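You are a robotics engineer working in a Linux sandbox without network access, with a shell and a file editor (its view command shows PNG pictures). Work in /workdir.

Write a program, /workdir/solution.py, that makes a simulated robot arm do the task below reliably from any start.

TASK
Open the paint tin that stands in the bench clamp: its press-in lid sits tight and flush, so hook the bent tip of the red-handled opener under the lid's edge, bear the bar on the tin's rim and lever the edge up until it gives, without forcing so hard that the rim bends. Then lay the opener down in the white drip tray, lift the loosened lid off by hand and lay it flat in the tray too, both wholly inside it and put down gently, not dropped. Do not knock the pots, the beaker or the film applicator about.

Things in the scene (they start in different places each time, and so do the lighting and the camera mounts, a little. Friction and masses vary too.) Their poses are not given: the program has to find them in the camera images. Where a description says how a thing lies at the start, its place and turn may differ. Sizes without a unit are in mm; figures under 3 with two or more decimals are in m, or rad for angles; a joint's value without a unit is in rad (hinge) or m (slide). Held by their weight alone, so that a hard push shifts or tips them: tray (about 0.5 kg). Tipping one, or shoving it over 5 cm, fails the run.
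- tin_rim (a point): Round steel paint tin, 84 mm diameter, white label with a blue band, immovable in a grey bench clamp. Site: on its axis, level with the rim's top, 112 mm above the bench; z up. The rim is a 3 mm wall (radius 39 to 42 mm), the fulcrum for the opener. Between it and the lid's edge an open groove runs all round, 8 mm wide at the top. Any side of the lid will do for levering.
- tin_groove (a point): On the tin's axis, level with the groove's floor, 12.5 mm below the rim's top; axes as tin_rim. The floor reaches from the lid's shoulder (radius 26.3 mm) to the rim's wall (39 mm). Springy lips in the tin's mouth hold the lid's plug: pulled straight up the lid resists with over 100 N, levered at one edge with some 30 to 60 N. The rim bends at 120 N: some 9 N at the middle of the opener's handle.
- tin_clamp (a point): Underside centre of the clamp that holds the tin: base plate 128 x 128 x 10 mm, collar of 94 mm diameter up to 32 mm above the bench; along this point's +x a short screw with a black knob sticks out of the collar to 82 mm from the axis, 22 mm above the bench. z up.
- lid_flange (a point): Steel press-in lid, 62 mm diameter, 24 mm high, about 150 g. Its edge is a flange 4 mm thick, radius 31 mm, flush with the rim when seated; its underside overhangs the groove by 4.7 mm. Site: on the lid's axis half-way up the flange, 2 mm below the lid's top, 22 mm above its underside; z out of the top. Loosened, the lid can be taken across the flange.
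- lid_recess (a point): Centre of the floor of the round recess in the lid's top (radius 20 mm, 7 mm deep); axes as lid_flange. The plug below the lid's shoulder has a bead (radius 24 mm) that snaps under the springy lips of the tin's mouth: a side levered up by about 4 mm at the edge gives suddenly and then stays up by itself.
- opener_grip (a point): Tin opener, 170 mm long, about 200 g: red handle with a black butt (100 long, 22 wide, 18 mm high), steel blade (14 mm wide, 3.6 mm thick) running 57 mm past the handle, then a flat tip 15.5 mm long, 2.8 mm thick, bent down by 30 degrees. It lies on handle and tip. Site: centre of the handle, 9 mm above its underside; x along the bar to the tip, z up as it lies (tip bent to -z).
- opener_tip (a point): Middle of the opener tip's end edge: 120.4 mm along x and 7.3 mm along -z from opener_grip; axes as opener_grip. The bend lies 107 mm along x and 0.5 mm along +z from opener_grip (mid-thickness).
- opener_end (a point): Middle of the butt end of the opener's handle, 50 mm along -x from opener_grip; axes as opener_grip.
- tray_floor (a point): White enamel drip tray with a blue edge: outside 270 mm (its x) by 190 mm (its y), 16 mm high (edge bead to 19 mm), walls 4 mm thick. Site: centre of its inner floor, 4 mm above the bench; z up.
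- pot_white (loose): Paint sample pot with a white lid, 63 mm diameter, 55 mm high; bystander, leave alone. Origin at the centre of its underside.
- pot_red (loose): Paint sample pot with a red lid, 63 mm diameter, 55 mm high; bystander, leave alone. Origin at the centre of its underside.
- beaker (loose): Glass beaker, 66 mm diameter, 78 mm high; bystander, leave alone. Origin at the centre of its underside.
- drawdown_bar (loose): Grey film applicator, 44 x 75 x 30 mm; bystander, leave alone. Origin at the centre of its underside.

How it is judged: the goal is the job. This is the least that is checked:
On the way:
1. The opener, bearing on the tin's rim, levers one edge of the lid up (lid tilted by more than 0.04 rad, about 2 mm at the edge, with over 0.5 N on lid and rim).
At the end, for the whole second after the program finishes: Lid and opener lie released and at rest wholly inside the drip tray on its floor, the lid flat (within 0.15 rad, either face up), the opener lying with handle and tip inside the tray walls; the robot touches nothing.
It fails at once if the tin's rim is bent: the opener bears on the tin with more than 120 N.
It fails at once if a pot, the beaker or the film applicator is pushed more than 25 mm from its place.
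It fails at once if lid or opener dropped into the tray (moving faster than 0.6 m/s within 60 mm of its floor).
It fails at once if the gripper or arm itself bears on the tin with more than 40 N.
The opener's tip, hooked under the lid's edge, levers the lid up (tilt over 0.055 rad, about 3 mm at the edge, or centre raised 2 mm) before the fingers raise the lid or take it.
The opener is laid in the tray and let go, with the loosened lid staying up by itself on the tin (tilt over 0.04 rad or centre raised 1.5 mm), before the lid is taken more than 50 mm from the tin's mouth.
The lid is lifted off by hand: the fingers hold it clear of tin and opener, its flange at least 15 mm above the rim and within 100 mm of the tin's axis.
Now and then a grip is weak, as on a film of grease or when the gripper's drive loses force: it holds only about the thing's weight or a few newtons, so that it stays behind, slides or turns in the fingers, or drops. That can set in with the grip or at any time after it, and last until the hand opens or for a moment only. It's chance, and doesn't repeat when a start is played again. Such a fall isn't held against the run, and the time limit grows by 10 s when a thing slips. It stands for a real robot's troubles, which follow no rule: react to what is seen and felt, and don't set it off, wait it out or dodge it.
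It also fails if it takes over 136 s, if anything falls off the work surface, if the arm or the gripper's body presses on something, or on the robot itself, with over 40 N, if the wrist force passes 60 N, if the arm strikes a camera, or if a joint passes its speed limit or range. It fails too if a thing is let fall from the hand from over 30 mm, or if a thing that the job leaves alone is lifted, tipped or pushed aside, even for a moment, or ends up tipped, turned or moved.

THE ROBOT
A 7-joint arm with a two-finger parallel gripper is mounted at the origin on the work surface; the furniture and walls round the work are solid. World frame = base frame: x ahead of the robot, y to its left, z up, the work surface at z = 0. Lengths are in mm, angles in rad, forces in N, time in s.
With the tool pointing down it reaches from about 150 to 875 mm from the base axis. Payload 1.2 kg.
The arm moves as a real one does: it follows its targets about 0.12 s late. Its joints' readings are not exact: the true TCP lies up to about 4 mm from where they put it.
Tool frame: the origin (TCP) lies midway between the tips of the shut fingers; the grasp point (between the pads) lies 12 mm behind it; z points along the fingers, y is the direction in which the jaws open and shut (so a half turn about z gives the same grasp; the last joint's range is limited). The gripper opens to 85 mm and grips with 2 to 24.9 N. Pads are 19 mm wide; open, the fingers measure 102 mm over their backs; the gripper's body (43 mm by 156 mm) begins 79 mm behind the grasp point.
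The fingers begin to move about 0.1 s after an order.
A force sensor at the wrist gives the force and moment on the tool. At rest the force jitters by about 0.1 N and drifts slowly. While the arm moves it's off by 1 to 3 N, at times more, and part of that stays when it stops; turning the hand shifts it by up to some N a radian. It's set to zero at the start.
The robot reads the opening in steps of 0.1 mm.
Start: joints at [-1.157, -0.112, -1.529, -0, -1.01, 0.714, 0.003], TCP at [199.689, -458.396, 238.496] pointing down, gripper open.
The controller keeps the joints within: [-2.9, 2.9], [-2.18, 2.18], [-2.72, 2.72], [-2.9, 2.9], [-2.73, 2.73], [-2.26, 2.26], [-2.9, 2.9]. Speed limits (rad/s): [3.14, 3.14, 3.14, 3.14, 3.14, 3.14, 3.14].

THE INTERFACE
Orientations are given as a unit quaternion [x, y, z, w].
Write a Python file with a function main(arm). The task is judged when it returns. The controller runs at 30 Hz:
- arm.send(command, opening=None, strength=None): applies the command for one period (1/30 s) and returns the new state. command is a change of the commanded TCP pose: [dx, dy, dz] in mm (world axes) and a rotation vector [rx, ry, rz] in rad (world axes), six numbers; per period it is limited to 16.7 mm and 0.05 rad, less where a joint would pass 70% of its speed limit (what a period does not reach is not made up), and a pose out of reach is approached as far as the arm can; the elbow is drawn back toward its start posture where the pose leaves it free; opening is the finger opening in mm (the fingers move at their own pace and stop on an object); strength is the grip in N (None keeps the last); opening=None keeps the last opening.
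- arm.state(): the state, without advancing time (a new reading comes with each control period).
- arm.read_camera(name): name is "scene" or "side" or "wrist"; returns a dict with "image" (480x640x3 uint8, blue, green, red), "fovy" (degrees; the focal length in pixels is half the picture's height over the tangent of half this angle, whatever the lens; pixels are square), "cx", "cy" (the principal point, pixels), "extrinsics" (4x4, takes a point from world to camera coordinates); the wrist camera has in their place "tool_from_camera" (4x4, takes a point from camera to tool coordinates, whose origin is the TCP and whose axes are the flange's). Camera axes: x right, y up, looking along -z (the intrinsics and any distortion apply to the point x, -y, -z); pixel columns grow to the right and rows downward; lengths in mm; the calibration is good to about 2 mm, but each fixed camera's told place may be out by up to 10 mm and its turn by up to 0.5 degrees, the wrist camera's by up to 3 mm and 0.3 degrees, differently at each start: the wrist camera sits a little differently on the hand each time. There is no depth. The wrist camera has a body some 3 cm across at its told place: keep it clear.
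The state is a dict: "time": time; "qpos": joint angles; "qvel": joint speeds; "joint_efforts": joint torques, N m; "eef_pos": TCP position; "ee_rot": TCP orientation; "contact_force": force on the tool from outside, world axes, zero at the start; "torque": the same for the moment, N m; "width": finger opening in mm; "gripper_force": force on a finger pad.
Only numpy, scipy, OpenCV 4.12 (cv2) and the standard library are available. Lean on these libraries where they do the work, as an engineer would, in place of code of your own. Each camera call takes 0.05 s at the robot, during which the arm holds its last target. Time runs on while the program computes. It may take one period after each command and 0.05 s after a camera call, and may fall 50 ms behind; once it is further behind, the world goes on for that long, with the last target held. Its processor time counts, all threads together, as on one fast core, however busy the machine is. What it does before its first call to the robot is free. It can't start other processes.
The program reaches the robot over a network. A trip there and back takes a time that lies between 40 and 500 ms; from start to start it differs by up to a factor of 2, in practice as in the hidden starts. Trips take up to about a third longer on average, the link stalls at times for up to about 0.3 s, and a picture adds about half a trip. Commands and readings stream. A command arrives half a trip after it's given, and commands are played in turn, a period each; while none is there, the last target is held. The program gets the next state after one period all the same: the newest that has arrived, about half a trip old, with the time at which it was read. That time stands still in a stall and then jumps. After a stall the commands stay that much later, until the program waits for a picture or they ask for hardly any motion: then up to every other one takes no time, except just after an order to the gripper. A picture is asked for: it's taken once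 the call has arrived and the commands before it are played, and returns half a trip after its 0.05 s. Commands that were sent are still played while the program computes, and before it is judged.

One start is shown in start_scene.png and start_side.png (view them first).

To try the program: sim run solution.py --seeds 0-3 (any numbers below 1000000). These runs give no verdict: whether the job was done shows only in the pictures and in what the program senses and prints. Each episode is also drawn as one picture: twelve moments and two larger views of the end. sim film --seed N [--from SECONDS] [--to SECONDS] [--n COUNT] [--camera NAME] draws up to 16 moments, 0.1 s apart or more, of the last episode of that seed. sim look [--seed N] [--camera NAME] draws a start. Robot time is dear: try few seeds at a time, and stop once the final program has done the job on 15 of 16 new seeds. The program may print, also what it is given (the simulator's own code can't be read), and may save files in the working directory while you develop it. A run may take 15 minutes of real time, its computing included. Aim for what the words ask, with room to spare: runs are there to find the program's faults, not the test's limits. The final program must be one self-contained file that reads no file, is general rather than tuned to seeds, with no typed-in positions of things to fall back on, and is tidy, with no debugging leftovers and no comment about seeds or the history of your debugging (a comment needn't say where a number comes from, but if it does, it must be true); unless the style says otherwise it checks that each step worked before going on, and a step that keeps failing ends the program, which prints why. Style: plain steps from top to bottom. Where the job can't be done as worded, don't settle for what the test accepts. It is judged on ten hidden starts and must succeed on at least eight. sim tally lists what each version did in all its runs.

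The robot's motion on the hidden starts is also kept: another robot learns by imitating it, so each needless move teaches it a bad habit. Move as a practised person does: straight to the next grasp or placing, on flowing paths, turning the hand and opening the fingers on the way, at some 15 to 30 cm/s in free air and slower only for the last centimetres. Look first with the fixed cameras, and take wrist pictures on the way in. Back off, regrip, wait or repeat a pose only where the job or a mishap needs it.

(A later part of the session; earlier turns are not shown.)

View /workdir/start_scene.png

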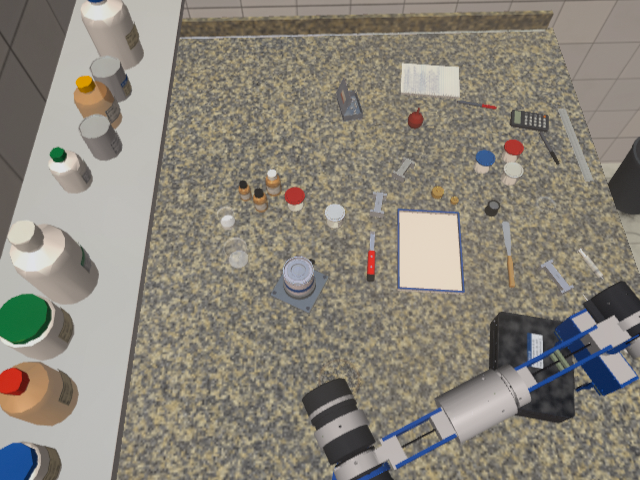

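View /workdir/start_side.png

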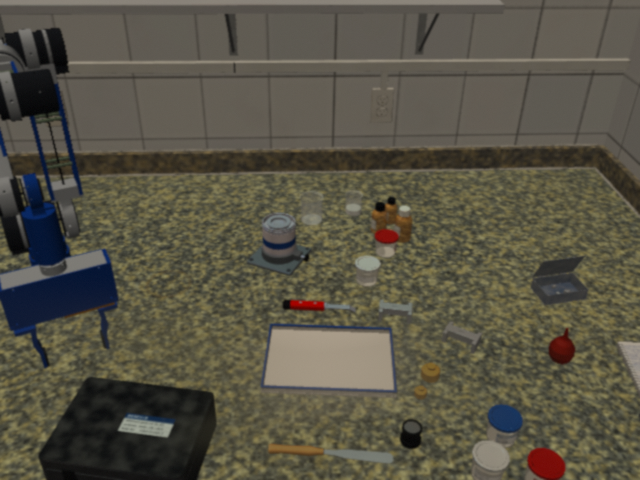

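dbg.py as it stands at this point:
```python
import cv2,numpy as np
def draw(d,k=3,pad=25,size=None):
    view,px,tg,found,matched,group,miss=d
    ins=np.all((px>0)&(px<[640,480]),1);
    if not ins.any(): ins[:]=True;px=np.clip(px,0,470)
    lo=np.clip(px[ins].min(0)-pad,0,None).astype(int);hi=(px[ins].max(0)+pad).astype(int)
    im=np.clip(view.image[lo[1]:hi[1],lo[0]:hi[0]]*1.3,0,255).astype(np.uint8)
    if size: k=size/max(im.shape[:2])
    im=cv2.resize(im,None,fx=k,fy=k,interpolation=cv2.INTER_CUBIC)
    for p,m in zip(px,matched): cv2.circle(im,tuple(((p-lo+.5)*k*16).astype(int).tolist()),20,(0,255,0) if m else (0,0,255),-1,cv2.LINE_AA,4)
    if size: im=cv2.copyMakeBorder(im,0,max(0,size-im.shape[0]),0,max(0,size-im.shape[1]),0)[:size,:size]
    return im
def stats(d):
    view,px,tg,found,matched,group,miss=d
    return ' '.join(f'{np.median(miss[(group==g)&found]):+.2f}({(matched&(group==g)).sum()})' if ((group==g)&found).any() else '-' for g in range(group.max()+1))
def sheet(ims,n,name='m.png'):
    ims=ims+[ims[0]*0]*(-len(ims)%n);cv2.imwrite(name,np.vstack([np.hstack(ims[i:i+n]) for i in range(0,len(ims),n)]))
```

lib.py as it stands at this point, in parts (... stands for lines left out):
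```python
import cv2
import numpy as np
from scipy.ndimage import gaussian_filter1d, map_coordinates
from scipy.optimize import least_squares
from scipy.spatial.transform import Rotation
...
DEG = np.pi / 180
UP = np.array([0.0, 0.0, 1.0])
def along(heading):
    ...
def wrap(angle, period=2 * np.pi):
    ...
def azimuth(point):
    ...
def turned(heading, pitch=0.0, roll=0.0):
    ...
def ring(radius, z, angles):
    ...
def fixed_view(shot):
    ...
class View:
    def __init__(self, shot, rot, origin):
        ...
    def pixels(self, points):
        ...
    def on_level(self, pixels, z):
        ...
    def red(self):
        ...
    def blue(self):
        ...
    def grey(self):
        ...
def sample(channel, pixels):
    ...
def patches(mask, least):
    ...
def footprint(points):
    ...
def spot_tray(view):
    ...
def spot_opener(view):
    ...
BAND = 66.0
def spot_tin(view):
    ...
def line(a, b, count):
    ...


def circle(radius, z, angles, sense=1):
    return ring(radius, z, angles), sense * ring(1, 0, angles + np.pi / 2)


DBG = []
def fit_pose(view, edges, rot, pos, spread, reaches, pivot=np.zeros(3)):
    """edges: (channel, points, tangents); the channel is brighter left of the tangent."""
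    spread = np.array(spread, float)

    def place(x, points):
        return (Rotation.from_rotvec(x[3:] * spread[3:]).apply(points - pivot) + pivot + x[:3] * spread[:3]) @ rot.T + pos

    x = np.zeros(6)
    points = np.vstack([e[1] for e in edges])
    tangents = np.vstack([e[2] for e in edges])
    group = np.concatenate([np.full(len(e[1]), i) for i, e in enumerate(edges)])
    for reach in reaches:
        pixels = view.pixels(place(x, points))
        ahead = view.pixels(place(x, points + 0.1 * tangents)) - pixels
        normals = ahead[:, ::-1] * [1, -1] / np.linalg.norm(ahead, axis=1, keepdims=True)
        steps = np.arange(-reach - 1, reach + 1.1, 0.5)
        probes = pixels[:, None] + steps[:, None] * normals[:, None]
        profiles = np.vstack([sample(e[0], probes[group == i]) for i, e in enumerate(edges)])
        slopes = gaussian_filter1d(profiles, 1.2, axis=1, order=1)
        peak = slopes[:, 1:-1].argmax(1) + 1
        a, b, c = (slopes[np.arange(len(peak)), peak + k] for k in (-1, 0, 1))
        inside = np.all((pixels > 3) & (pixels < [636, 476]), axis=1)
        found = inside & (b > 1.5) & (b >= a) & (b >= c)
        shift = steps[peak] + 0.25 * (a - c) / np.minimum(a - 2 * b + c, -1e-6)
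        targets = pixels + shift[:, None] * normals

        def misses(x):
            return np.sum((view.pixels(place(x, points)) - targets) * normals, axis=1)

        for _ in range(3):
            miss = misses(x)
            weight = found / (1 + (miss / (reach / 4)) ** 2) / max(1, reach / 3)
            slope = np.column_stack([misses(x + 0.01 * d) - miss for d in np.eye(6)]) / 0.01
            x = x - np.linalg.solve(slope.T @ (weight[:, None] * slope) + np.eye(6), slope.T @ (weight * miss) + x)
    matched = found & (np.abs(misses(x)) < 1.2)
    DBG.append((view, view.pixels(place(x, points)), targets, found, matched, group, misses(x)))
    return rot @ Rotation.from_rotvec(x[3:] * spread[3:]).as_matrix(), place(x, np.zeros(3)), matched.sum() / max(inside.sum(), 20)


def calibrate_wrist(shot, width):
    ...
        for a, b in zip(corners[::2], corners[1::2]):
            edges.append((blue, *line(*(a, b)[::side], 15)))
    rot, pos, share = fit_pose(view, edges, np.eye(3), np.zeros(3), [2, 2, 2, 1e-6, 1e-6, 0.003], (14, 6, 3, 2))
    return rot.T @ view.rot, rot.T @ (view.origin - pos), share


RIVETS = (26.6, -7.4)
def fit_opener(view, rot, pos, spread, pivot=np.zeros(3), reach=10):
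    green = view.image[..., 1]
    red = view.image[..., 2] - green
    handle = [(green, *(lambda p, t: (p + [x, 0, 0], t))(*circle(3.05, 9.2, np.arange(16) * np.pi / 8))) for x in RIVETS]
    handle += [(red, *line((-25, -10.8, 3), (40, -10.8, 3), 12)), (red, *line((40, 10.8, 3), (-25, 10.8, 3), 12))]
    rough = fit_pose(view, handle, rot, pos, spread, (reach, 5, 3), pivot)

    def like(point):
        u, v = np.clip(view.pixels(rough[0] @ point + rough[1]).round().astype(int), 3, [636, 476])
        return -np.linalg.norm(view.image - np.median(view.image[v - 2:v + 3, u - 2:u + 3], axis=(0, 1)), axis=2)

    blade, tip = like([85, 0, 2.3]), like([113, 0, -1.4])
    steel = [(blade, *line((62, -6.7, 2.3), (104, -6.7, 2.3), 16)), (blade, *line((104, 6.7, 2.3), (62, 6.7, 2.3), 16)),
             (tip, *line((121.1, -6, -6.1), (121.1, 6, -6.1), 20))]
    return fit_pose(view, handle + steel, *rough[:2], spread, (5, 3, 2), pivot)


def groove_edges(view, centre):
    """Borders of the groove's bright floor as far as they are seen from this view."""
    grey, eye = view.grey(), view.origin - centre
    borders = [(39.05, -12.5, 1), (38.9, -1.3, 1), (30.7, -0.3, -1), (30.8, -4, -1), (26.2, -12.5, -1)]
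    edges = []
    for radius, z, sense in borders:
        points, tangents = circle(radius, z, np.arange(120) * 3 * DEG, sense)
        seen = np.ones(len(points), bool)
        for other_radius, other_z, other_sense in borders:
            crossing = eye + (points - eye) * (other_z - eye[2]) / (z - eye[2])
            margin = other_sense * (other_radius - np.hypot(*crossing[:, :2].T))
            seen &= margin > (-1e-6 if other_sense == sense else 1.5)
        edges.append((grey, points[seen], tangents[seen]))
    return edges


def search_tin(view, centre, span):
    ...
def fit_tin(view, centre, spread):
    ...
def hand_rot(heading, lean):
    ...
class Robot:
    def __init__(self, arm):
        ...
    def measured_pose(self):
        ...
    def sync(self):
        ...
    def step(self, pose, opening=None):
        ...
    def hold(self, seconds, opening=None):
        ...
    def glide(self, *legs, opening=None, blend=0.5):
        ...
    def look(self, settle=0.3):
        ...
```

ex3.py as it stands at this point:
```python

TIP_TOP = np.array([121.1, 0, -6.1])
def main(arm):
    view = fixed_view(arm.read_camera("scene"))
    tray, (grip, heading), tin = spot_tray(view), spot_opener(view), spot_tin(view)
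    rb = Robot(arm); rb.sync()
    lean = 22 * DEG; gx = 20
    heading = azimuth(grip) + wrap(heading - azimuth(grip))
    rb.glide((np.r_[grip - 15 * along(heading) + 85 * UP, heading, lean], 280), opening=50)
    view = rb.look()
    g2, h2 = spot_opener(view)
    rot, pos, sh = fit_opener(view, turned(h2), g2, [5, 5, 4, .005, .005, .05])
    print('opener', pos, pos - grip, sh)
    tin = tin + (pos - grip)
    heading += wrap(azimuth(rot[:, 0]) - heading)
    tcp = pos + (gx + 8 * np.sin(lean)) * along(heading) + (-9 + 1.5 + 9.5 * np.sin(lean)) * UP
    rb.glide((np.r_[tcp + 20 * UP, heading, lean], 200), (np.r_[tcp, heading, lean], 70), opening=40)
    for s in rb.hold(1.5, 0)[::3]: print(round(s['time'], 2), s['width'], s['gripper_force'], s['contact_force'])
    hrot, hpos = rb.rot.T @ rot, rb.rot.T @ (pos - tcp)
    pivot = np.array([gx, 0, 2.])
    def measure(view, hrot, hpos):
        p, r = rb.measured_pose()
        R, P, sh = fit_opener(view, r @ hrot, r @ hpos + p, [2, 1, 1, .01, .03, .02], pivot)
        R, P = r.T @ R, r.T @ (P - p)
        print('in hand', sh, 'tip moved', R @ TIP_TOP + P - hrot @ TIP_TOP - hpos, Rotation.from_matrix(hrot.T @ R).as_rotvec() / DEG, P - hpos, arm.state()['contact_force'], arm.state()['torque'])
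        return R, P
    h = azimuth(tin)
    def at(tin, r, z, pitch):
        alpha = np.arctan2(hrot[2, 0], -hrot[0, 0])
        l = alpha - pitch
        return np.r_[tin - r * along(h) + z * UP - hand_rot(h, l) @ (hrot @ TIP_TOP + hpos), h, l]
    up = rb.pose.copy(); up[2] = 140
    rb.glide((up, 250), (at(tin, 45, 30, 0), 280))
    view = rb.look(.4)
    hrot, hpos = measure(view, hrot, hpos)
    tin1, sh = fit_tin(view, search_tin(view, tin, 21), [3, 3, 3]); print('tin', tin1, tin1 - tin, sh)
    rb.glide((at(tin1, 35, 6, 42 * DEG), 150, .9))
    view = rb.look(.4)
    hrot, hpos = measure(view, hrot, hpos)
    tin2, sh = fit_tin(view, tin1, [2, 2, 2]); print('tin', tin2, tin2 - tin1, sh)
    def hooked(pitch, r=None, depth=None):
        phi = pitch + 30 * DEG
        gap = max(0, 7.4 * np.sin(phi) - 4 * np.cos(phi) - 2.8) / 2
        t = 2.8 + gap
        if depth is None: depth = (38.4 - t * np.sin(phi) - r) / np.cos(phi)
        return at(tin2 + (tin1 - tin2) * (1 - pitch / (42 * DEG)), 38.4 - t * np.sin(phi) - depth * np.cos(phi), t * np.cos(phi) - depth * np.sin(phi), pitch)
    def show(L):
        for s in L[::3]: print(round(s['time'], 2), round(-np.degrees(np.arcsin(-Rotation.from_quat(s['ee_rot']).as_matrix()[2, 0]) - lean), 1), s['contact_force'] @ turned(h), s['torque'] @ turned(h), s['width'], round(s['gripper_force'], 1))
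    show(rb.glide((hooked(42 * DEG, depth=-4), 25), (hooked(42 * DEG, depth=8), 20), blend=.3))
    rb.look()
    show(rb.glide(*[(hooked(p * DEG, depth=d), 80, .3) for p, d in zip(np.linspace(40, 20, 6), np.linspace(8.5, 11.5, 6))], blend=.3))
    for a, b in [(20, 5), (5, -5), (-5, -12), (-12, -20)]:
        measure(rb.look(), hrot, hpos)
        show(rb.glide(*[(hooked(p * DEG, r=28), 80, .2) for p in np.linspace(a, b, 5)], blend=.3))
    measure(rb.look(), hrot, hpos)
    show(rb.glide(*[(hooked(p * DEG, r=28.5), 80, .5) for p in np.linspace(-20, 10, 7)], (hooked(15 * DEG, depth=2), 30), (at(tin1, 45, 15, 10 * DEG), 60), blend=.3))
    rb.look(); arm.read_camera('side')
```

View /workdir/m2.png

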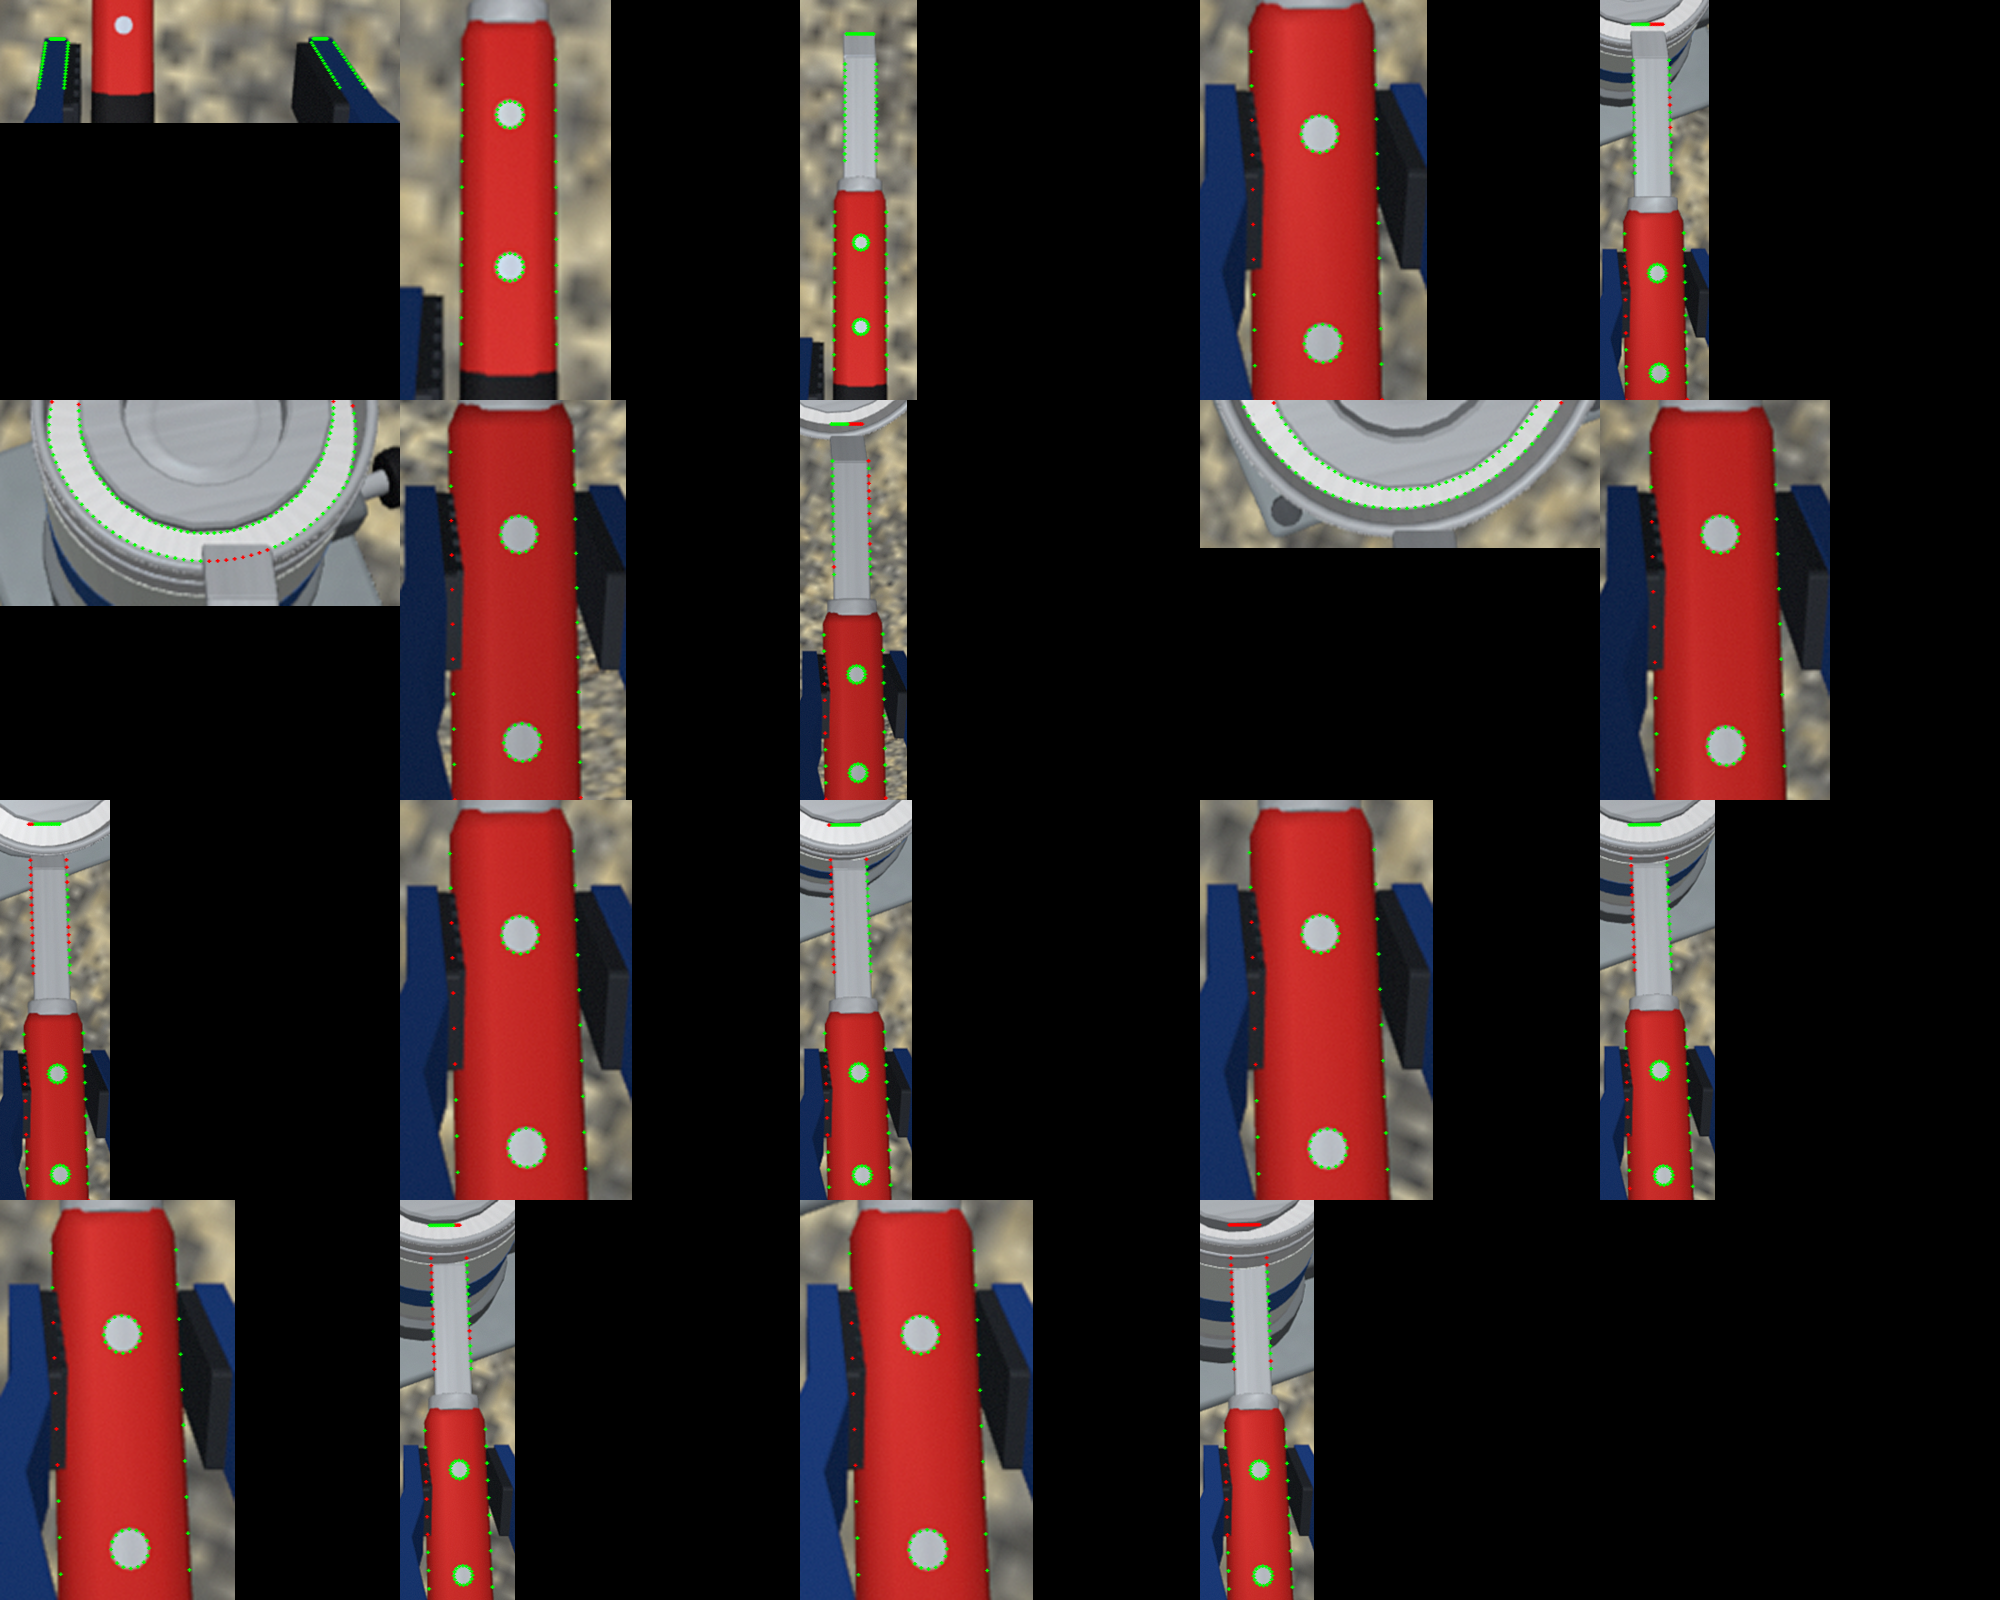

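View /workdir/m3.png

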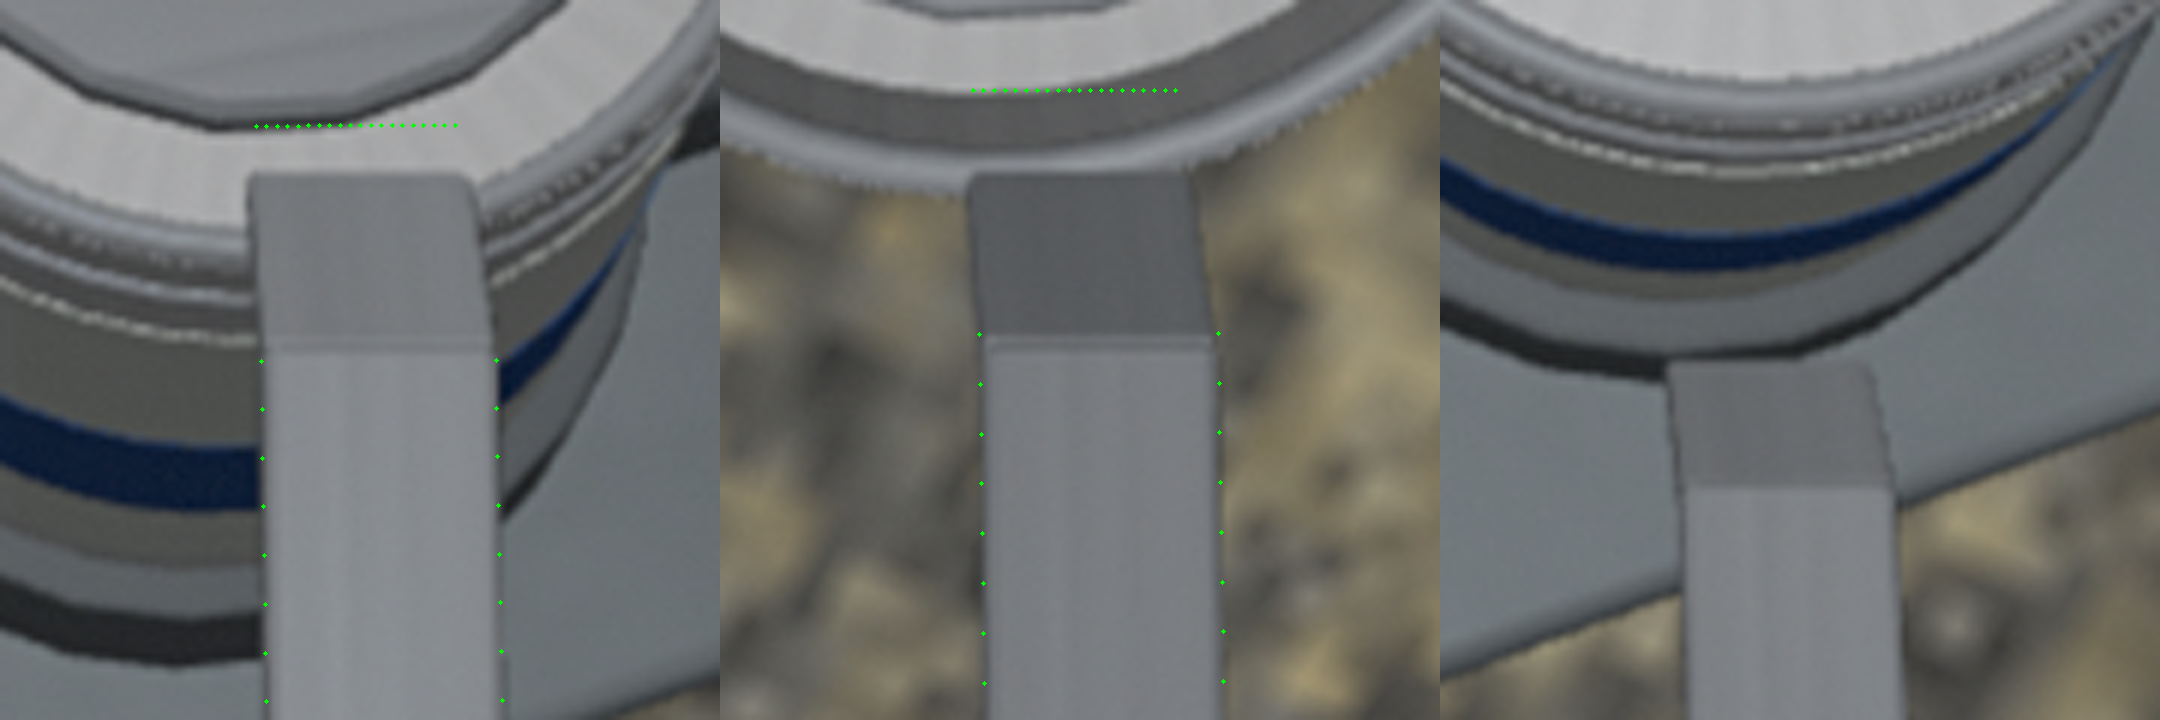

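```bash
cd /workdir; python3 - <<'E'
s=open('lib.py').read()
s=s.replace("def fit_pose(view, edges, rot, pos, spread, reaches, pivot=np.zeros(3)):","def fit_pose(view, edges, rot, pos, spread, reaches, pivot=np.zeros(3), start=None):")
s=s.replace("    x = np.zeros(6)\n","""    x = np.zeros(6)
    if start is not None:
        turn = rot.T @ start[0]
        x = np.r_[rot.T @ (start[1] - pos) + turn @ pivot - pivot, Rotation.from_matrix(turn).as_rotvec()] / spread
""")
a=s.index("def fit_opener");b=s.index("def groove_edges")
s=s[:a]+'''def fit_opener(view, rot, pos, spread, pivot=np.zeros(3)):
    green = view.image[..., 1]
    rivet, round_it = circle(3.05, 9.2, np.arange(16) * np.pi / 8)
    edges = [(green, rivet + [x, 0, 0], round_it) for x in RIVETS]
    fit = fit_pose(view, edges, rot, pos, spread, (14, 8, 4, 2), pivot)

    def pixel(point):
        return np.clip(view.pixels(fit[0] @ point + fit[1]).round().astype(int), 3, [636, 476])

    u, v = pixel([80, 0, 2.3])
    blade = -np.linalg.norm(view.image - view.image[v - 2:v + 3, u - 2:u + 3].mean((0, 1)), axis=2)
    edges += [(blade, *line((62, -6.7, 2.3), (104, -6.7, 2.3), 10)), (blade, *line((104, 6.7, 2.3), (62, 6.7, 2.3), 10))]
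    fit = fit_pose(view, edges, rot, pos, spread, (8, 4), pivot, fit)

    # The tip is evenly coloured, so its end is the first change of colour met going up the picture from its middle.
    v = pixel([114, 0, -1.8])[1]
    change = np.linalg.norm(view.image - view.image[v - 1:v + 2].mean(0), axis=2)
    change[v:] = 0
    change = np.maximum.accumulate(change[::-1])[::-1]
    end = line((121.1, -5, -6.1), (121.1, 5, -6.1), 20)
    fit = fit_pose(view, edges + [(-np.minimum(change, 14), *end)], rot, pos, spread, (16, 6), pivot, fit)
    return fit_pose(view, edges + [(-change, *end)], rot, pos, spread, (2, 2), pivot, fit)


'''+s[b:]
open('lib.py','w').write(s)
E
cat > t3.py <<'E'
from lib import *
from dbg import *
import pickle,time
np.set_printoptions(precision=2,suppress=True,linewidth=160)
log,pics,D=pickle.load(open('data/run0.pkl','rb'))
r,o,sh=calibrate_wrist(pics[1][1],pics[1][2]['width'])
def wv(i):
    n,c,s=pics[i];R=Rotation.from_quat(s['ee_rot']).as_matrix();return View(c,R@r,R@o+s['eef_pos'])
v=wv(1);p,h=spot_opener(v);R,p,sh=fit_opener(v,turned(h),p,[5,5,4,.005,.005,.05]);print(p,sh,stats(DBG[-1]));ims=[draw(DBG[-1],size=700)]
s=[l[0] for l in log if l[0]['time']<6.2][-1];Rt=Rotation.from_quat(s['ee_rot']).as_matrix();hr,hp=Rt.T@R,Rt.T@(p-s['eef_pos'])
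TIP=np.array([121.1,0,-6.1])
for i in (2,3,10):
    t=time.time();v=View(pics[i][1],r,o);R2,P2,sh=fit_opener(v,hr,hp,[2,1,.7,.01,.04,.02],np.array([20,0,2.]))
    print(sh,R2@TIP+P2-hr@TIP-hp,Rotation.from_matrix(hr.T@R2).as_rotvec()/DEG,hr.T@(P2-hp),stats(DBG[-1]),time.time()-t);ims.append(draw(DBG[-1],size=700)[:,:300])
cv2.imwrite('m.png',np.hstack(ims))
E
python3 t3.py
```

View /workdir/m.png

```text
[486.76  17.96   7.79] 1.0 +0.07(16) +0.06(16) -0.11(10) -0.10(10) +0.00(20)
1.0 [ 0.69  0.23 -0.63] [ 0.14 -0.1   0.3 ] [-0.89 -0.43  0.1 ] +0.02(16) +0.04(16) -0.40(10) -0.09(10) +0.01(20) 0.028066396713256836
1.0 [ 0.61  0.11 -0.41] [ 0.04 -0.03  0.25] [-0.73 -0.43  0.08] +0.07(16) +0.09(16) -0.18(10) -0.24(10) -0.06(20) 0.027765512466430664
0.9583333333333334 [12.5   0.25 15.51] [ 0.05 10.8   0.31] [-2.34 -0.45  3.48] +0.01(16) +0.06(16) -0.28(10) -0.19(10) -0.07(17) 0.02791619300842285
```

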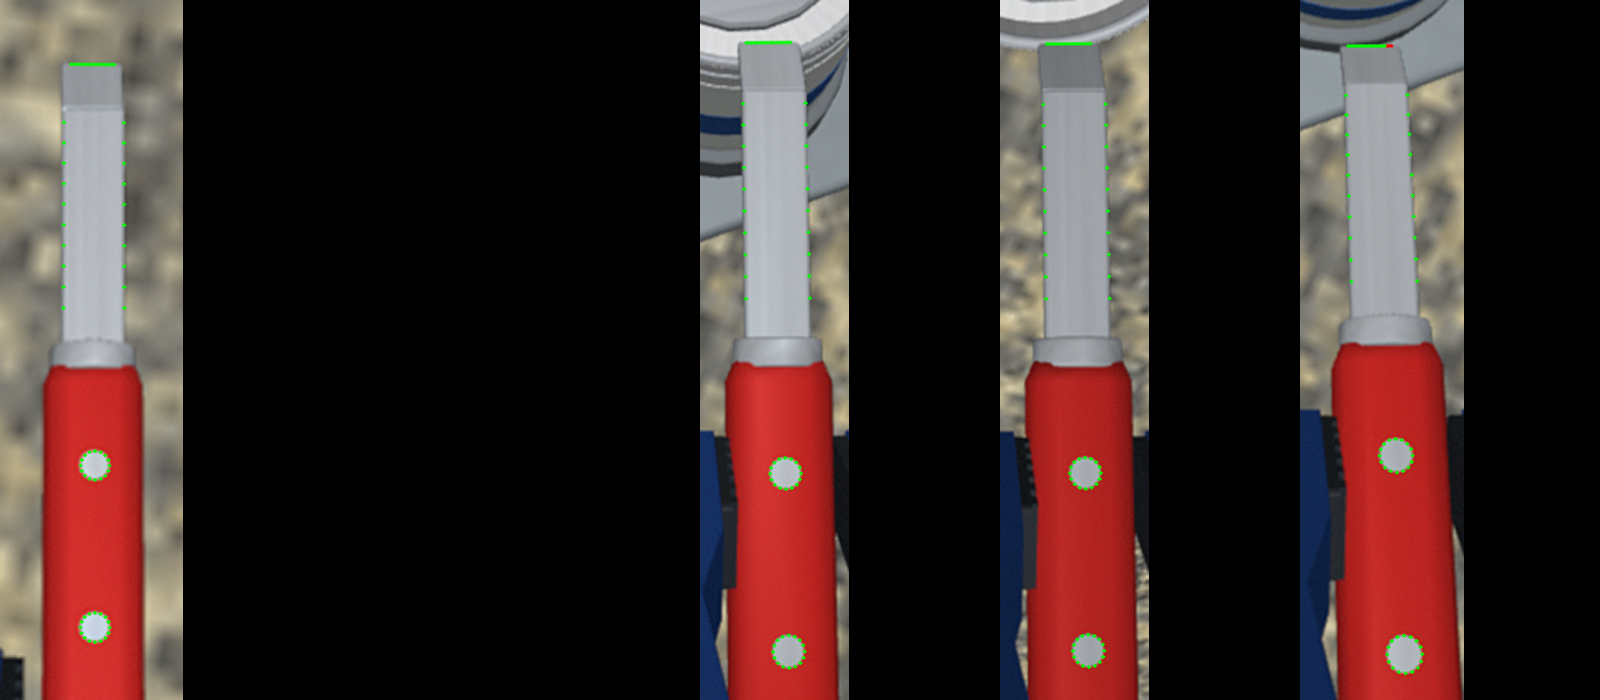

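```bash
cd /workdir; python3 - <<'E'
s=open('ex3.py').read()
s=s.replace("for s in rb.hold(1.5, 0)[::3]: print(round(s['time'], 2), s['width'], s['gripper_force'], s['contact_force'])","rb.hold(1, 0)")
s=s.replace("hrot, hpos = rb.rot.T @ rot, rb.rot.T @ (pos - tcp)","tcp, R = rb.measured_pose(); hrot, hpos = R.T @ rot, R.T @ (pos - tcp)")
s=s.replace("[2, 1, 1, .01, .03, .02]","[2, 1, .7, .01, .04, .02]").replace("measure(rb.look(), hrot, hpos)","rb.look()").replace("L[::3]","L[::4]")
s=s.replace("    rb.look(); arm.read_camera('side')","""    rb.look(); arm.read_camera('side')
    rb.glide((at(tin1, 10, 60, 0), 100)); rb.look()""")
open('ex3.py','w').write(s)
E
cat lib.py ex3.py wrap.py > dev.py; sim run dev.py --seeds 0; python3 - <<'E'
import pickle,cv2,numpy as np
from dbg import *
log,pics,D=pickle.load(open('data/run1.pkl','rb'))
sheet([cv2.resize(p[1]['image'][:180,240:480],None,fx=2.7,fy=2.7,interpolation=cv2.INTER_CUBIC) for p in pics[3:] if p[0]=='wrist'],3)
E
```

View /workdir/m.png

```text
seed 0: ran (32.03 s, 0.12 s of it while the program computed)
  peaks (forces smoothed over 0.04 s; joint_speed as a share of its limit): {'wrist_N': 4.49, 'joint_speed': 0.47}
  printed:
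    opener [486.76  17.96   7.79] [11.34 -0.1  -1.21] 1.0
    in hand 0.9861111111111112 tip moved [ 0.62  0.15 -0.79] [ 0.16 -0.18  0.28] [ 0.79 -0.46 -0.43] [-2.18 -1.61 -2.82] [-0.18  0.42 -0.03]
    tin [602.76 261.38 111.13] [-0.87  1.63  0.34] 0.937984496124031
    in hand 0.9444444444444444 tip moved [-1.53  0.01  3.07] [ 0.11  0.75 -0.09] [-2.22  0.18  1.63] [-1.99 -1.45 -1.84] [ 0.08 -0.2  -0.01]
    tin [600.23 264.26 110.55] [-2.53  2.88 -0.58] 1.0
    12.12 41.3 [-2.2   0.18 -1.88] [ 0.07 -0.22 -0.04] 21.774 24.9
    12.28 41.3 [-2.51 -0.56 -2.01] [-0.02 -0.22 -0.01] 21.774 24.9
    12.42 41.3 [-2.7   0.02 -2.02] [ 0.   -0.2  -0.02] 21.774 24.9
    12.57 41.3 [-2.27 -0.02 -1.97] [ 0.   -0.22 -0.02] 21.774 24.9
    12.69 41.3 [-2.48 -0.27 -1.86] [ 0.   -0.22 -0.01] 21.774 24.9
    12.84 41.0 [-2.52 -0.32 -1.62] [-0.01 -0.21 -0.02] 21.774 24.9
    12.97 40.7 [-2.32 -0.54 -1.6 ] [-0.02 -0.2  -0.01] 21.774 24.9
    13.07 40.7 [-2.16 -0.44 -1.97] [-0.   -0.2  -0.02] 21.774 24.9
    14.16 40.6 [-2.42 -0.22 -1.73] [-0.01 -0.19 -0.02] 21.774 24.9
    14.29 40.6 [-2.4   0.   -1.86] [ 0.   -0.2  -0.02] 21.774 24.9
    14.42 40.6 [-2.39  0.1  -1.57] [ 0.   -0.19 -0.02] 21.774 24.9
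    14.47 40.6 [-2.57 -0.26 -1.71] [-0.   -0.2  -0.02] 21.774 24.9
    14.62 40.6 [-2.51 -0.25 -1.58] [-0.01 -0.2  -0.02] 21.774 24.9
    14.82 39.7 [-2.11 -0.04 -1.66] [ 0.01 -0.28 -0.02] 21.774 24.9
    14.93 38.2 [-2.18 -0.46 -1.91] [ 0.   -0.24 -0.02] 21.774 24.9
    15.07 35.8 [-2.33 -0.07 -1.46] [ 0.01 -0.19 -0.02] 21.774 24.9
    15.21 33.5 [-2.43 -0.42 -1.68] [ 0.   -0.16 -0.02] 21.774 24.9
    15.34 31.2 [-2.51 -0.22 -2.18] [ 0.   -0.14 -0.02] 21.774 24.9
    15.5 28.5 [-2.09 -0.64 -1.54] [ 0.01 -0.11 -0.02] 21.774 24.9
    15.63 26.2 [-1.68 -0.54 -1.81] [ 0.01 -0.1  -0.02] 21.774 24.9
    16.63 18.8 [-2.27 -0.3  -2.07] [ 0.02  0.07 -0.01] 21.774 24.9
    16.76 18.7 [-2.29  0.04 -2.12] [ 0.02  0.08 -0.02] 21.774 24.9
    16.94 18.7 [-2.63 -0.21 -2.29] [ 0.    0.13 -0.02] 21.774 24.9
    17.03 18.7 [-2.44 -0.35 -2.19] [-0.    0.13 -0.02] 21.774 24.9
    17.19 18.6 [-2.47 -0.41 -2.18] [ 0.01  0.15 -0.03] 21.774 24.9
    17.33 18.2 [-2.46 -0.35 -2.58] [-0.    0.18 -0.02] 21.774 24.9
    17.48 16.9 [-2.39 -0.37 -3.04] [ 0.    0.2  -0.03] 21.774 24.9
    17.61 15.5 [-2.4   0.29 -2.83] [ 0.02  0.23 -0.02] 21.774 24.9
    17.7 14.4 [-2.83 -0.06 -2.71] [ 0.01  0.26 -0.01] 21.774 24.9
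    17.89 12.2 [-2.11  0.29 -2.82] [ 0.02  0.3  -0.02] 21.774 24.9
    18.02 10.8 [-2.86  0.09 -3.09] [ 0.01  0.33 -0.  ] 21.774 24.9
    18.16 9.2 [-2.69 -0.24 -3.14] [ 0.03  0.38 -0.01] 21.774 24.9
    19.2 3.6 [-2.9  -0.46 -3.31] [ 0.02  0.58 -0.02] 21.774 24.9
    19.32 3.6 [-2.81 -0.1  -3.52] [ 0.02  0.59 -0.01] 21.774 24.9
    19.43 3.6 [-2.89 -0.12 -3.18] [ 0.02  0.58 -0.02] 21.774 24.9
    19.54 3.6 [-3.01 -0.42 -3.26] [ 0.02  0.58 -0.02] 21.774 24.9
    19.72 3.5 [-2.99 -0.21 -2.98] [ 0.01  0.58 -0.02] 21.774 24.9
    19.85 2.8 [-3.13 -0.38 -3.6 ] [ 0.02  0.6  -0.03] 21.774 24.9
    19.97 1.6 [-2.64 -0.68 -3.16] [ 0.02  0.58 -0.02] 21.774 24.9
    20.13 -0.2 [-2.57 -0.47 -3.43] [ 0.02  0.62 -0.02] 21.774 24.9
    20.24 -1.4 [-2.91 -0.24 -3.54] [ 0.03  0.66 -0.01] 21.774 24.9
    21.26 -6.4 [-2.95 -0.17 -3.94] [0.04 0.84 0.02] 21.774 24.9
    21.37 -6.4 [-2.96  0.02 -3.97] [0.04 0.86 0.02] 21.774 24.9
    21.56 -6.4 [-2.97 -0.05 -3.86] [0.04 0.87 0.01] 21.774 24.9
    21.66 -6.4 [-3.02 -0.01 -4.06] [0.04 0.88 0.01] 21.774 24.9
    21.82 -6.5 [-2.76 -0.3  -4.08] [ 0.02  0.92 -0.  ] 21.774 24.9
    21.96 -7.2 [-2.6   0.13 -4.17] [ 0.02  0.92 -0.  ] 21.774 24.9
    22.12 -8.8 [-2.7  -0.45 -4.32] [0.04 0.93 0.01] 21.774 24.9
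    23.12 -13.4 [-2.73  0.19 -4.69] [0.09 1.05 0.09] 21.774 24.9
    23.22 -13.4 [-2.79  0.32 -4.71] [0.08 1.05 0.08] 21.774 24.9
    23.39 -13.4 [-2.91  0.31 -4.87] [0.08 1.06 0.08] 21.774 24.9
    23.49 -13.4 [-2.54  0.27 -4.63] [0.08 1.07 0.08] 21.774 24.9
    23.65 -13.5 [-3.33 -0.23 -4.77] [0.06 1.12 0.05] 21.774 24.9
    23.78 -14.4 [-2.53  0.11 -4.35] [0.07 1.12 0.06] 21.774 24.9
    23.91 -15.8 [-2.71 -0.23 -4.78] [0.07 1.11 0.07] 21.774 24.9
    24.0 -16.8 [-3.07  0.13 -4.91] [0.07 1.09 0.07] 21.774 24.9
    25.05 -21.4 [-2.79  0.5  -4.92] [0.1  1.22 0.14] 21.774 24.9
    25.18 -21.4 [-2.92  0.54 -4.92] [0.09 1.22 0.12] 21.774 24.9
    25.32 -21.4 [-2.86  0.74 -4.89] [0.09 1.23 0.13] 21.774 24.9
    25.46 -21.4 [-3.26  0.73 -5.11] [0.09 1.23 0.12] 21.774 24.9
    25.59 -21.4 [-2.42  0.53 -4.59] [0.09 1.16 0.12] 21.774 24.9
    25.73 -20.1 [-2.34  0.41 -3.78] [0.03 0.87 0.02] 21.774 24.9
    25.78 -19.0 [-1.91  0.38 -4.32] [0.04 0.92 0.03] 21.774 24.9
    26.0 -13.2 [-2.99 -0.05 -4.27] [0.04 0.95 0.01] 21.774 24.9
    26.1 -10.4 [-3.17 -0.52 -3.59] [ 0.03  0.97 -0.01] 21.774 24.9
    26.27 -7.6 [-3.01 -0.26 -4.62] [ 0.01  0.82 -0.03] 21.774 24.9
    26.32 -6.2 [-3.39 -0.47 -4.14] [ 0.    0.86 -0.04] 21.774 24.9
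    26.48 -2.2 [-3.43 -0.65 -4.03] [-0.01  0.83 -0.04] 21.774 24.9
    26.67 3.2 [-3.02  0.1  -3.53] [-0.    0.74 -0.03] 21.774 24.9
    26.79 6.4 [-3.91 -0.01 -3.94] [ 0.    0.69 -0.03] 21.774 24.9
    26.92 8.7 [-2.81 -0.08 -4.09] [ 0.    0.59 -0.02] 21.774 24.9
    26.92 8.7 [-2.81 -0.08 -4.09] [ 0.    0.59 -0.02] 21.774 24.9
    saved run 1
seed 0 drawn, picture: /workdir/pics/film_5_0.png
1 run
```

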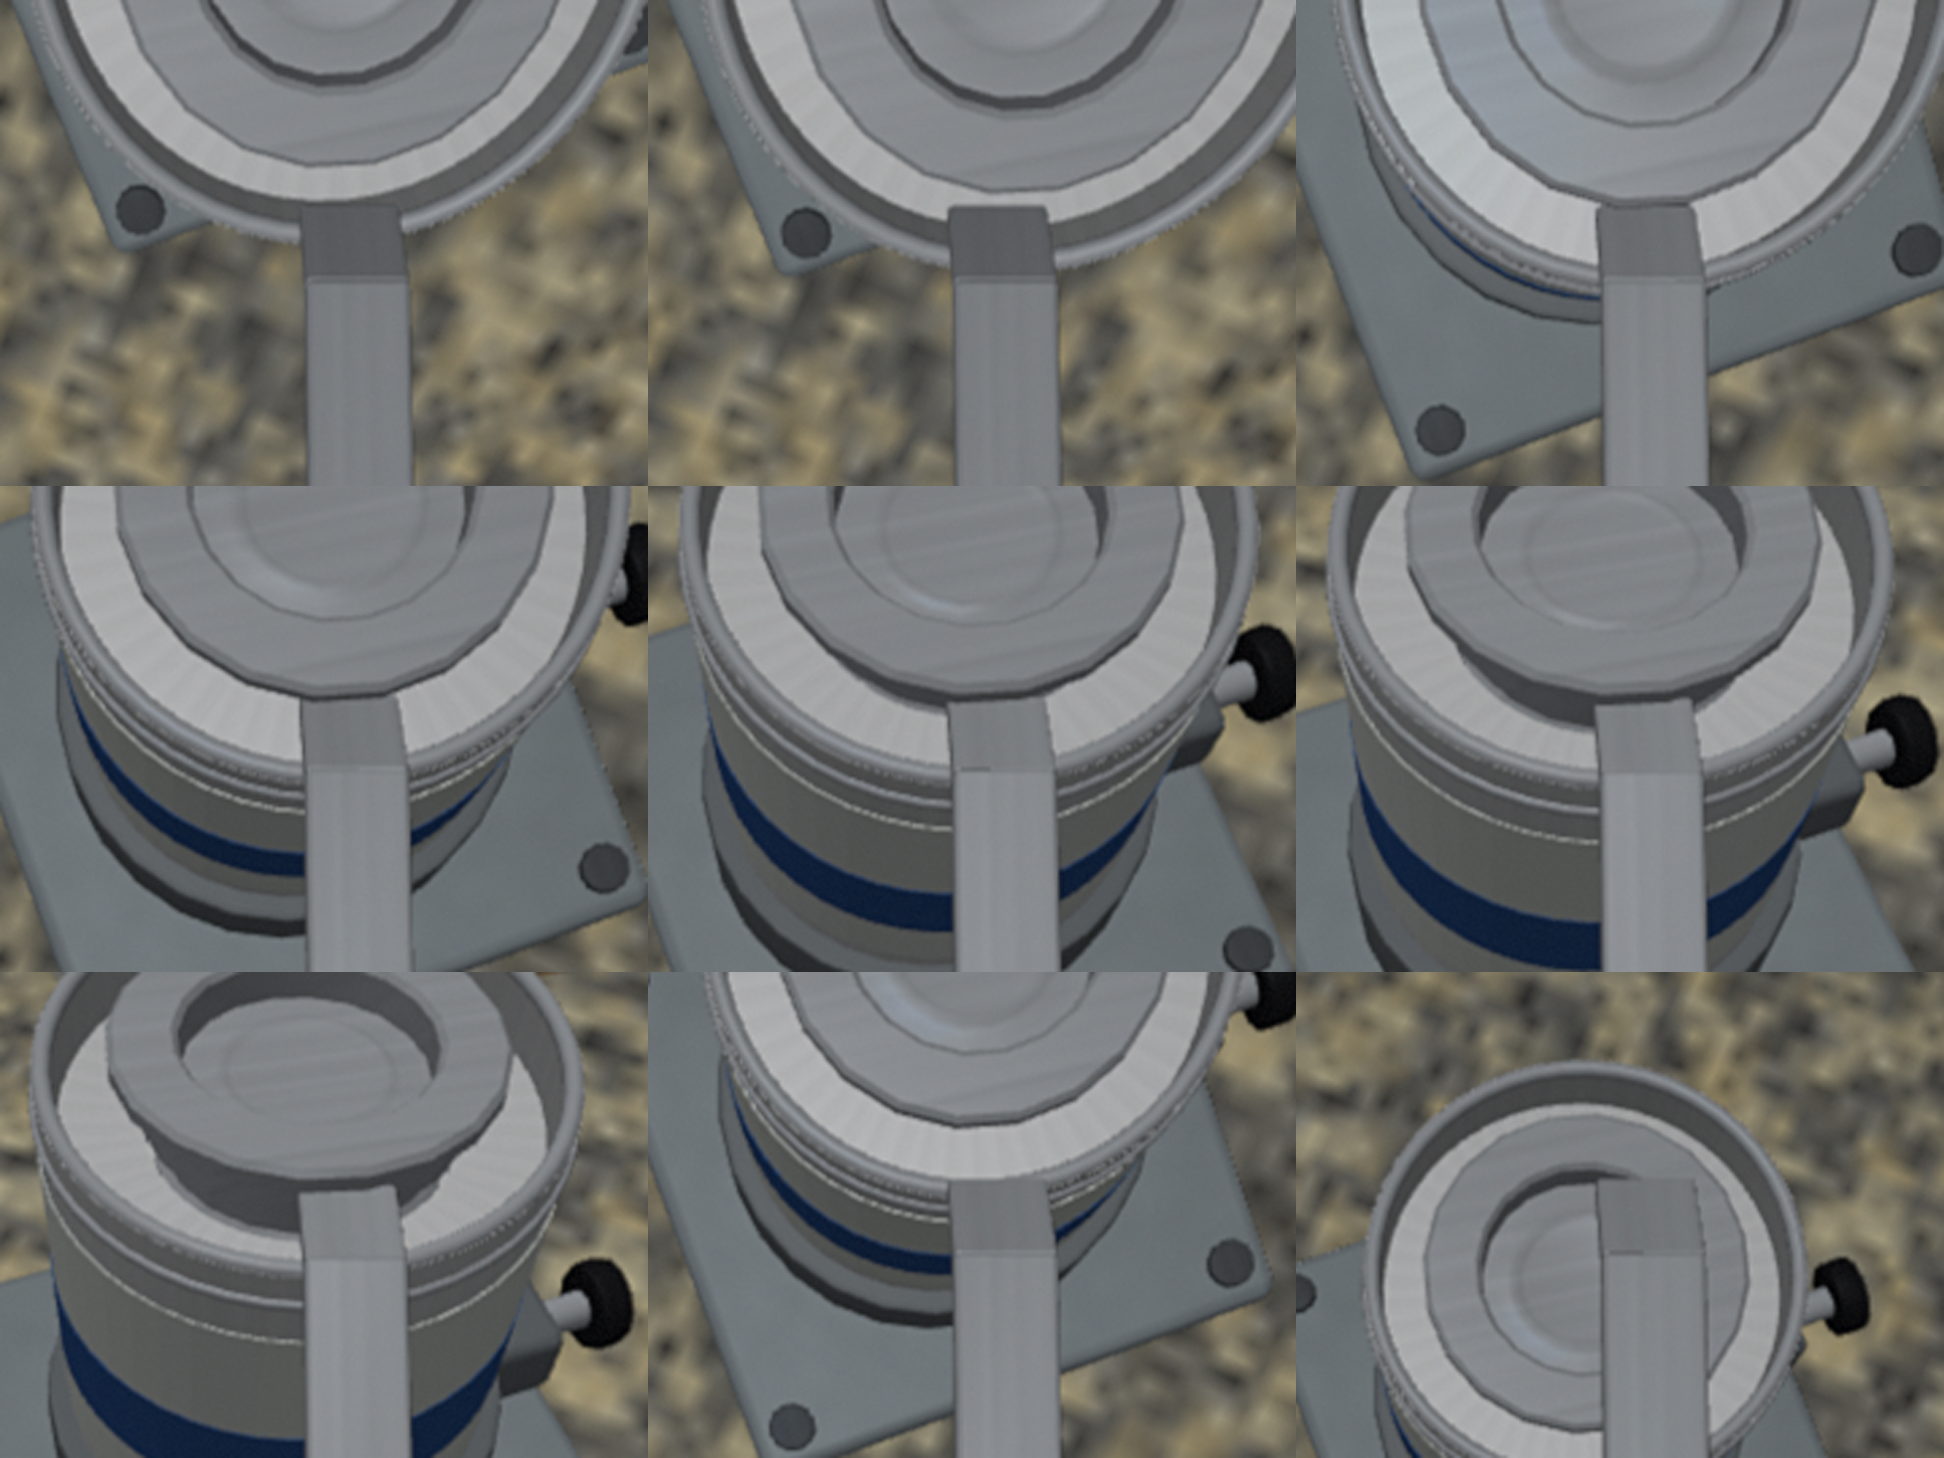

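```bash
cd /workdir; python3 - <<'E'
import pickle,cv2,numpy as np
log,pics,D=pickle.load(open('data/run1.pkl','rb'))
np.set_printoptions(linewidth=250)
for i in (2,3,10,12):
    im=pics[i][1]['image'].astype(float);m=im[68:112,360:380].mean(1)
    print(i);print(np.round(m.T).astype(int)); print(im[85:100,360:380].std(0).mean())
E
cat > ik.py <<'E'
import numpy as np
from scipy.optimize import least_squares
from scipy.spatial.transform import Rotation as Rot
L=[206.5,367.2,229.2,229.2,134.3,150.6,150.6];q0=np.array([-1.157,-0.112,-1.529,0,-1.01,0.714,0.003])
def fk(q):
    r=Rot.identity();p=np.zeros(3);P=[]
    for a,s,l,x in zip('zyyzyyz',[1,1,-1,1,-1,1,1],L,q): r=r*Rot.from_euler(a,s*x);p=p+r.apply([0,0,l]);P.append(p)
    return p,r,P
for r,z,l in [(370,90,30),(370,85,37),(370,85,47),(340,85,47),(600,190,-22)]:
    R=Rot.from_euler('y',np.pi-np.radians(l))
    o=least_squares(lambda q:np.r_[fk(q)[0]-[r,0,z],300*(fk(q)[1]*R.inv()).as_rotvec(),(q-q0)*[0,0,0,0,1,0,0]],q0*[0,1,1,1,1,1,1])
    print(r,z,l,o.x.round(2),np.array(fk(o.x)[2])[[1,3,4]][:,[0,2]].round().tolist())
E
python3 ik.py
```

```text
2
[[134 130 127 122 112 102 103 110 113 121 137 131 124 124 125 124 124 124 124 124 124 125 124 125 124 125 124 125 124 125 125 124 125 125 124 124 125 125 128 129 130 138 142 142]
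 [130 127 123 118 109  99 100 108 111 120 136 129 121 120 121 121 121 121 121 121 121 121 121 121 121 121 121 121 121 121 121 121 121 121 121 121 121 121 125 125 126 134 138 138]
 [127 124 120 115 106  96  98 106 110 119 135 126 118 117 118 118 118 118 118 118 118 118 118 118 118 118 118 118 118 118 118 118 118 118 118 118 118 118 122 122 123 131 135 134]]
0.7162206414464654
3
[[169 169 169 168 157 127  98  82  87  94  94  94  94  94  94  94  94  94  95  95  94  95  95  95  95  95  95  95  94  95  95  95  94  93 108 109 109 122 128 128 128 128 128 128]
 [168 168 168 168 156 127  97  81  85  91  92  91  91  91  91  92  91  92  92  92  92  92  92  92  92  92  92  92  92  92  92  93  91  90 105 106 106 119 125 124 124 124 124 124]
 [167 167 168 167 155 126  96  80  83  89  89  89  89  89  89  89  89  89  89  89  89  89  89  89  90  89  89  90  90  90  90  90  89  88 102 103 103 116 121 121 121 121 121 121]]
0.700791677608335
10
[[177 177 177 177 177 177 176 167 142 121 118 119 119 119 119 119 119 119 119 119 119 119 119 119 119 119 120 119 119 119 120 119 119 119 121 131 129 132 139 138 138 138 138 138]
 [175 175 175 176 176 176 175 166 140 118 115 116 116 116 116 116 116 116 116 116 116 116 116 116 116 116 116 116 116 116 116 116 116 116 118 127 125 128 135 134 134 135 134 134]
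 [174 174 174 174 175 175 174 164 138 115 111 112 113 113 113 113 113 113 113 113 113 113 113 113 113 113 113 113 113 113 113 113 113 113 115 123 121 125 131 131 131 131 131 131]]
0.7327973057632182
12
[[132 132 132 132 130 127 124 118 113 117 120 120 120 119 120 120 120 120 120 120 120 119 119 120 120 119 119 120 120 119 120 120 120 120 121 118 118 130 137 136 136 136 136 136]
 [128 128 128 129 126 123 121 115 110 114 116 116 116 116 116 116 116 116 116 117 117 116 116 116 116 116 116 116 116 116 116 116 116 116 117 115 115 127 133 132 132 132 132 132]
 [125 125 125 125 123 120 117 112 107 110 113 113 113 113 113 113 113 114 113 113 113 113 113 113 113 113 113 114 114 113 114 113 113 113 114 111 112 123 129 129 129 129 129 129]]
0.7577154172608683
370 90 30 [-0.   -1.07 -2.49  0.   -1.01  0.19 -0.  ] [[-321.0, 384.0], [132.0, 453.0], [219.0, 351.0]]
370 85 37 [-0.   -1.29 -2.62  0.   -1.01  0.16 -0.  ] [[-353.0, 308.0], [92.0, 419.0], [189.0, 326.0]]
370 85 47 [ 0.   -2.08 -2.92 -0.   -1.04  0.44  0.  ] [[-320.0, 27.0], [22.0, 332.0], [150.0, 290.0]]
340 85 47 [ 0.   -2.18 -2.89 -0.   -1.28  0.34  0.  ] [[-301.0, -4.0], [-3.0, 344.0], [120.0, 290.0]]
600 190 -22 [-0.    0.49 -0.98  0.   -1.01  1.04  0.  ] [[174.0, 530.0], [630.0, 575.0], [713.0, 469.0]]
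```

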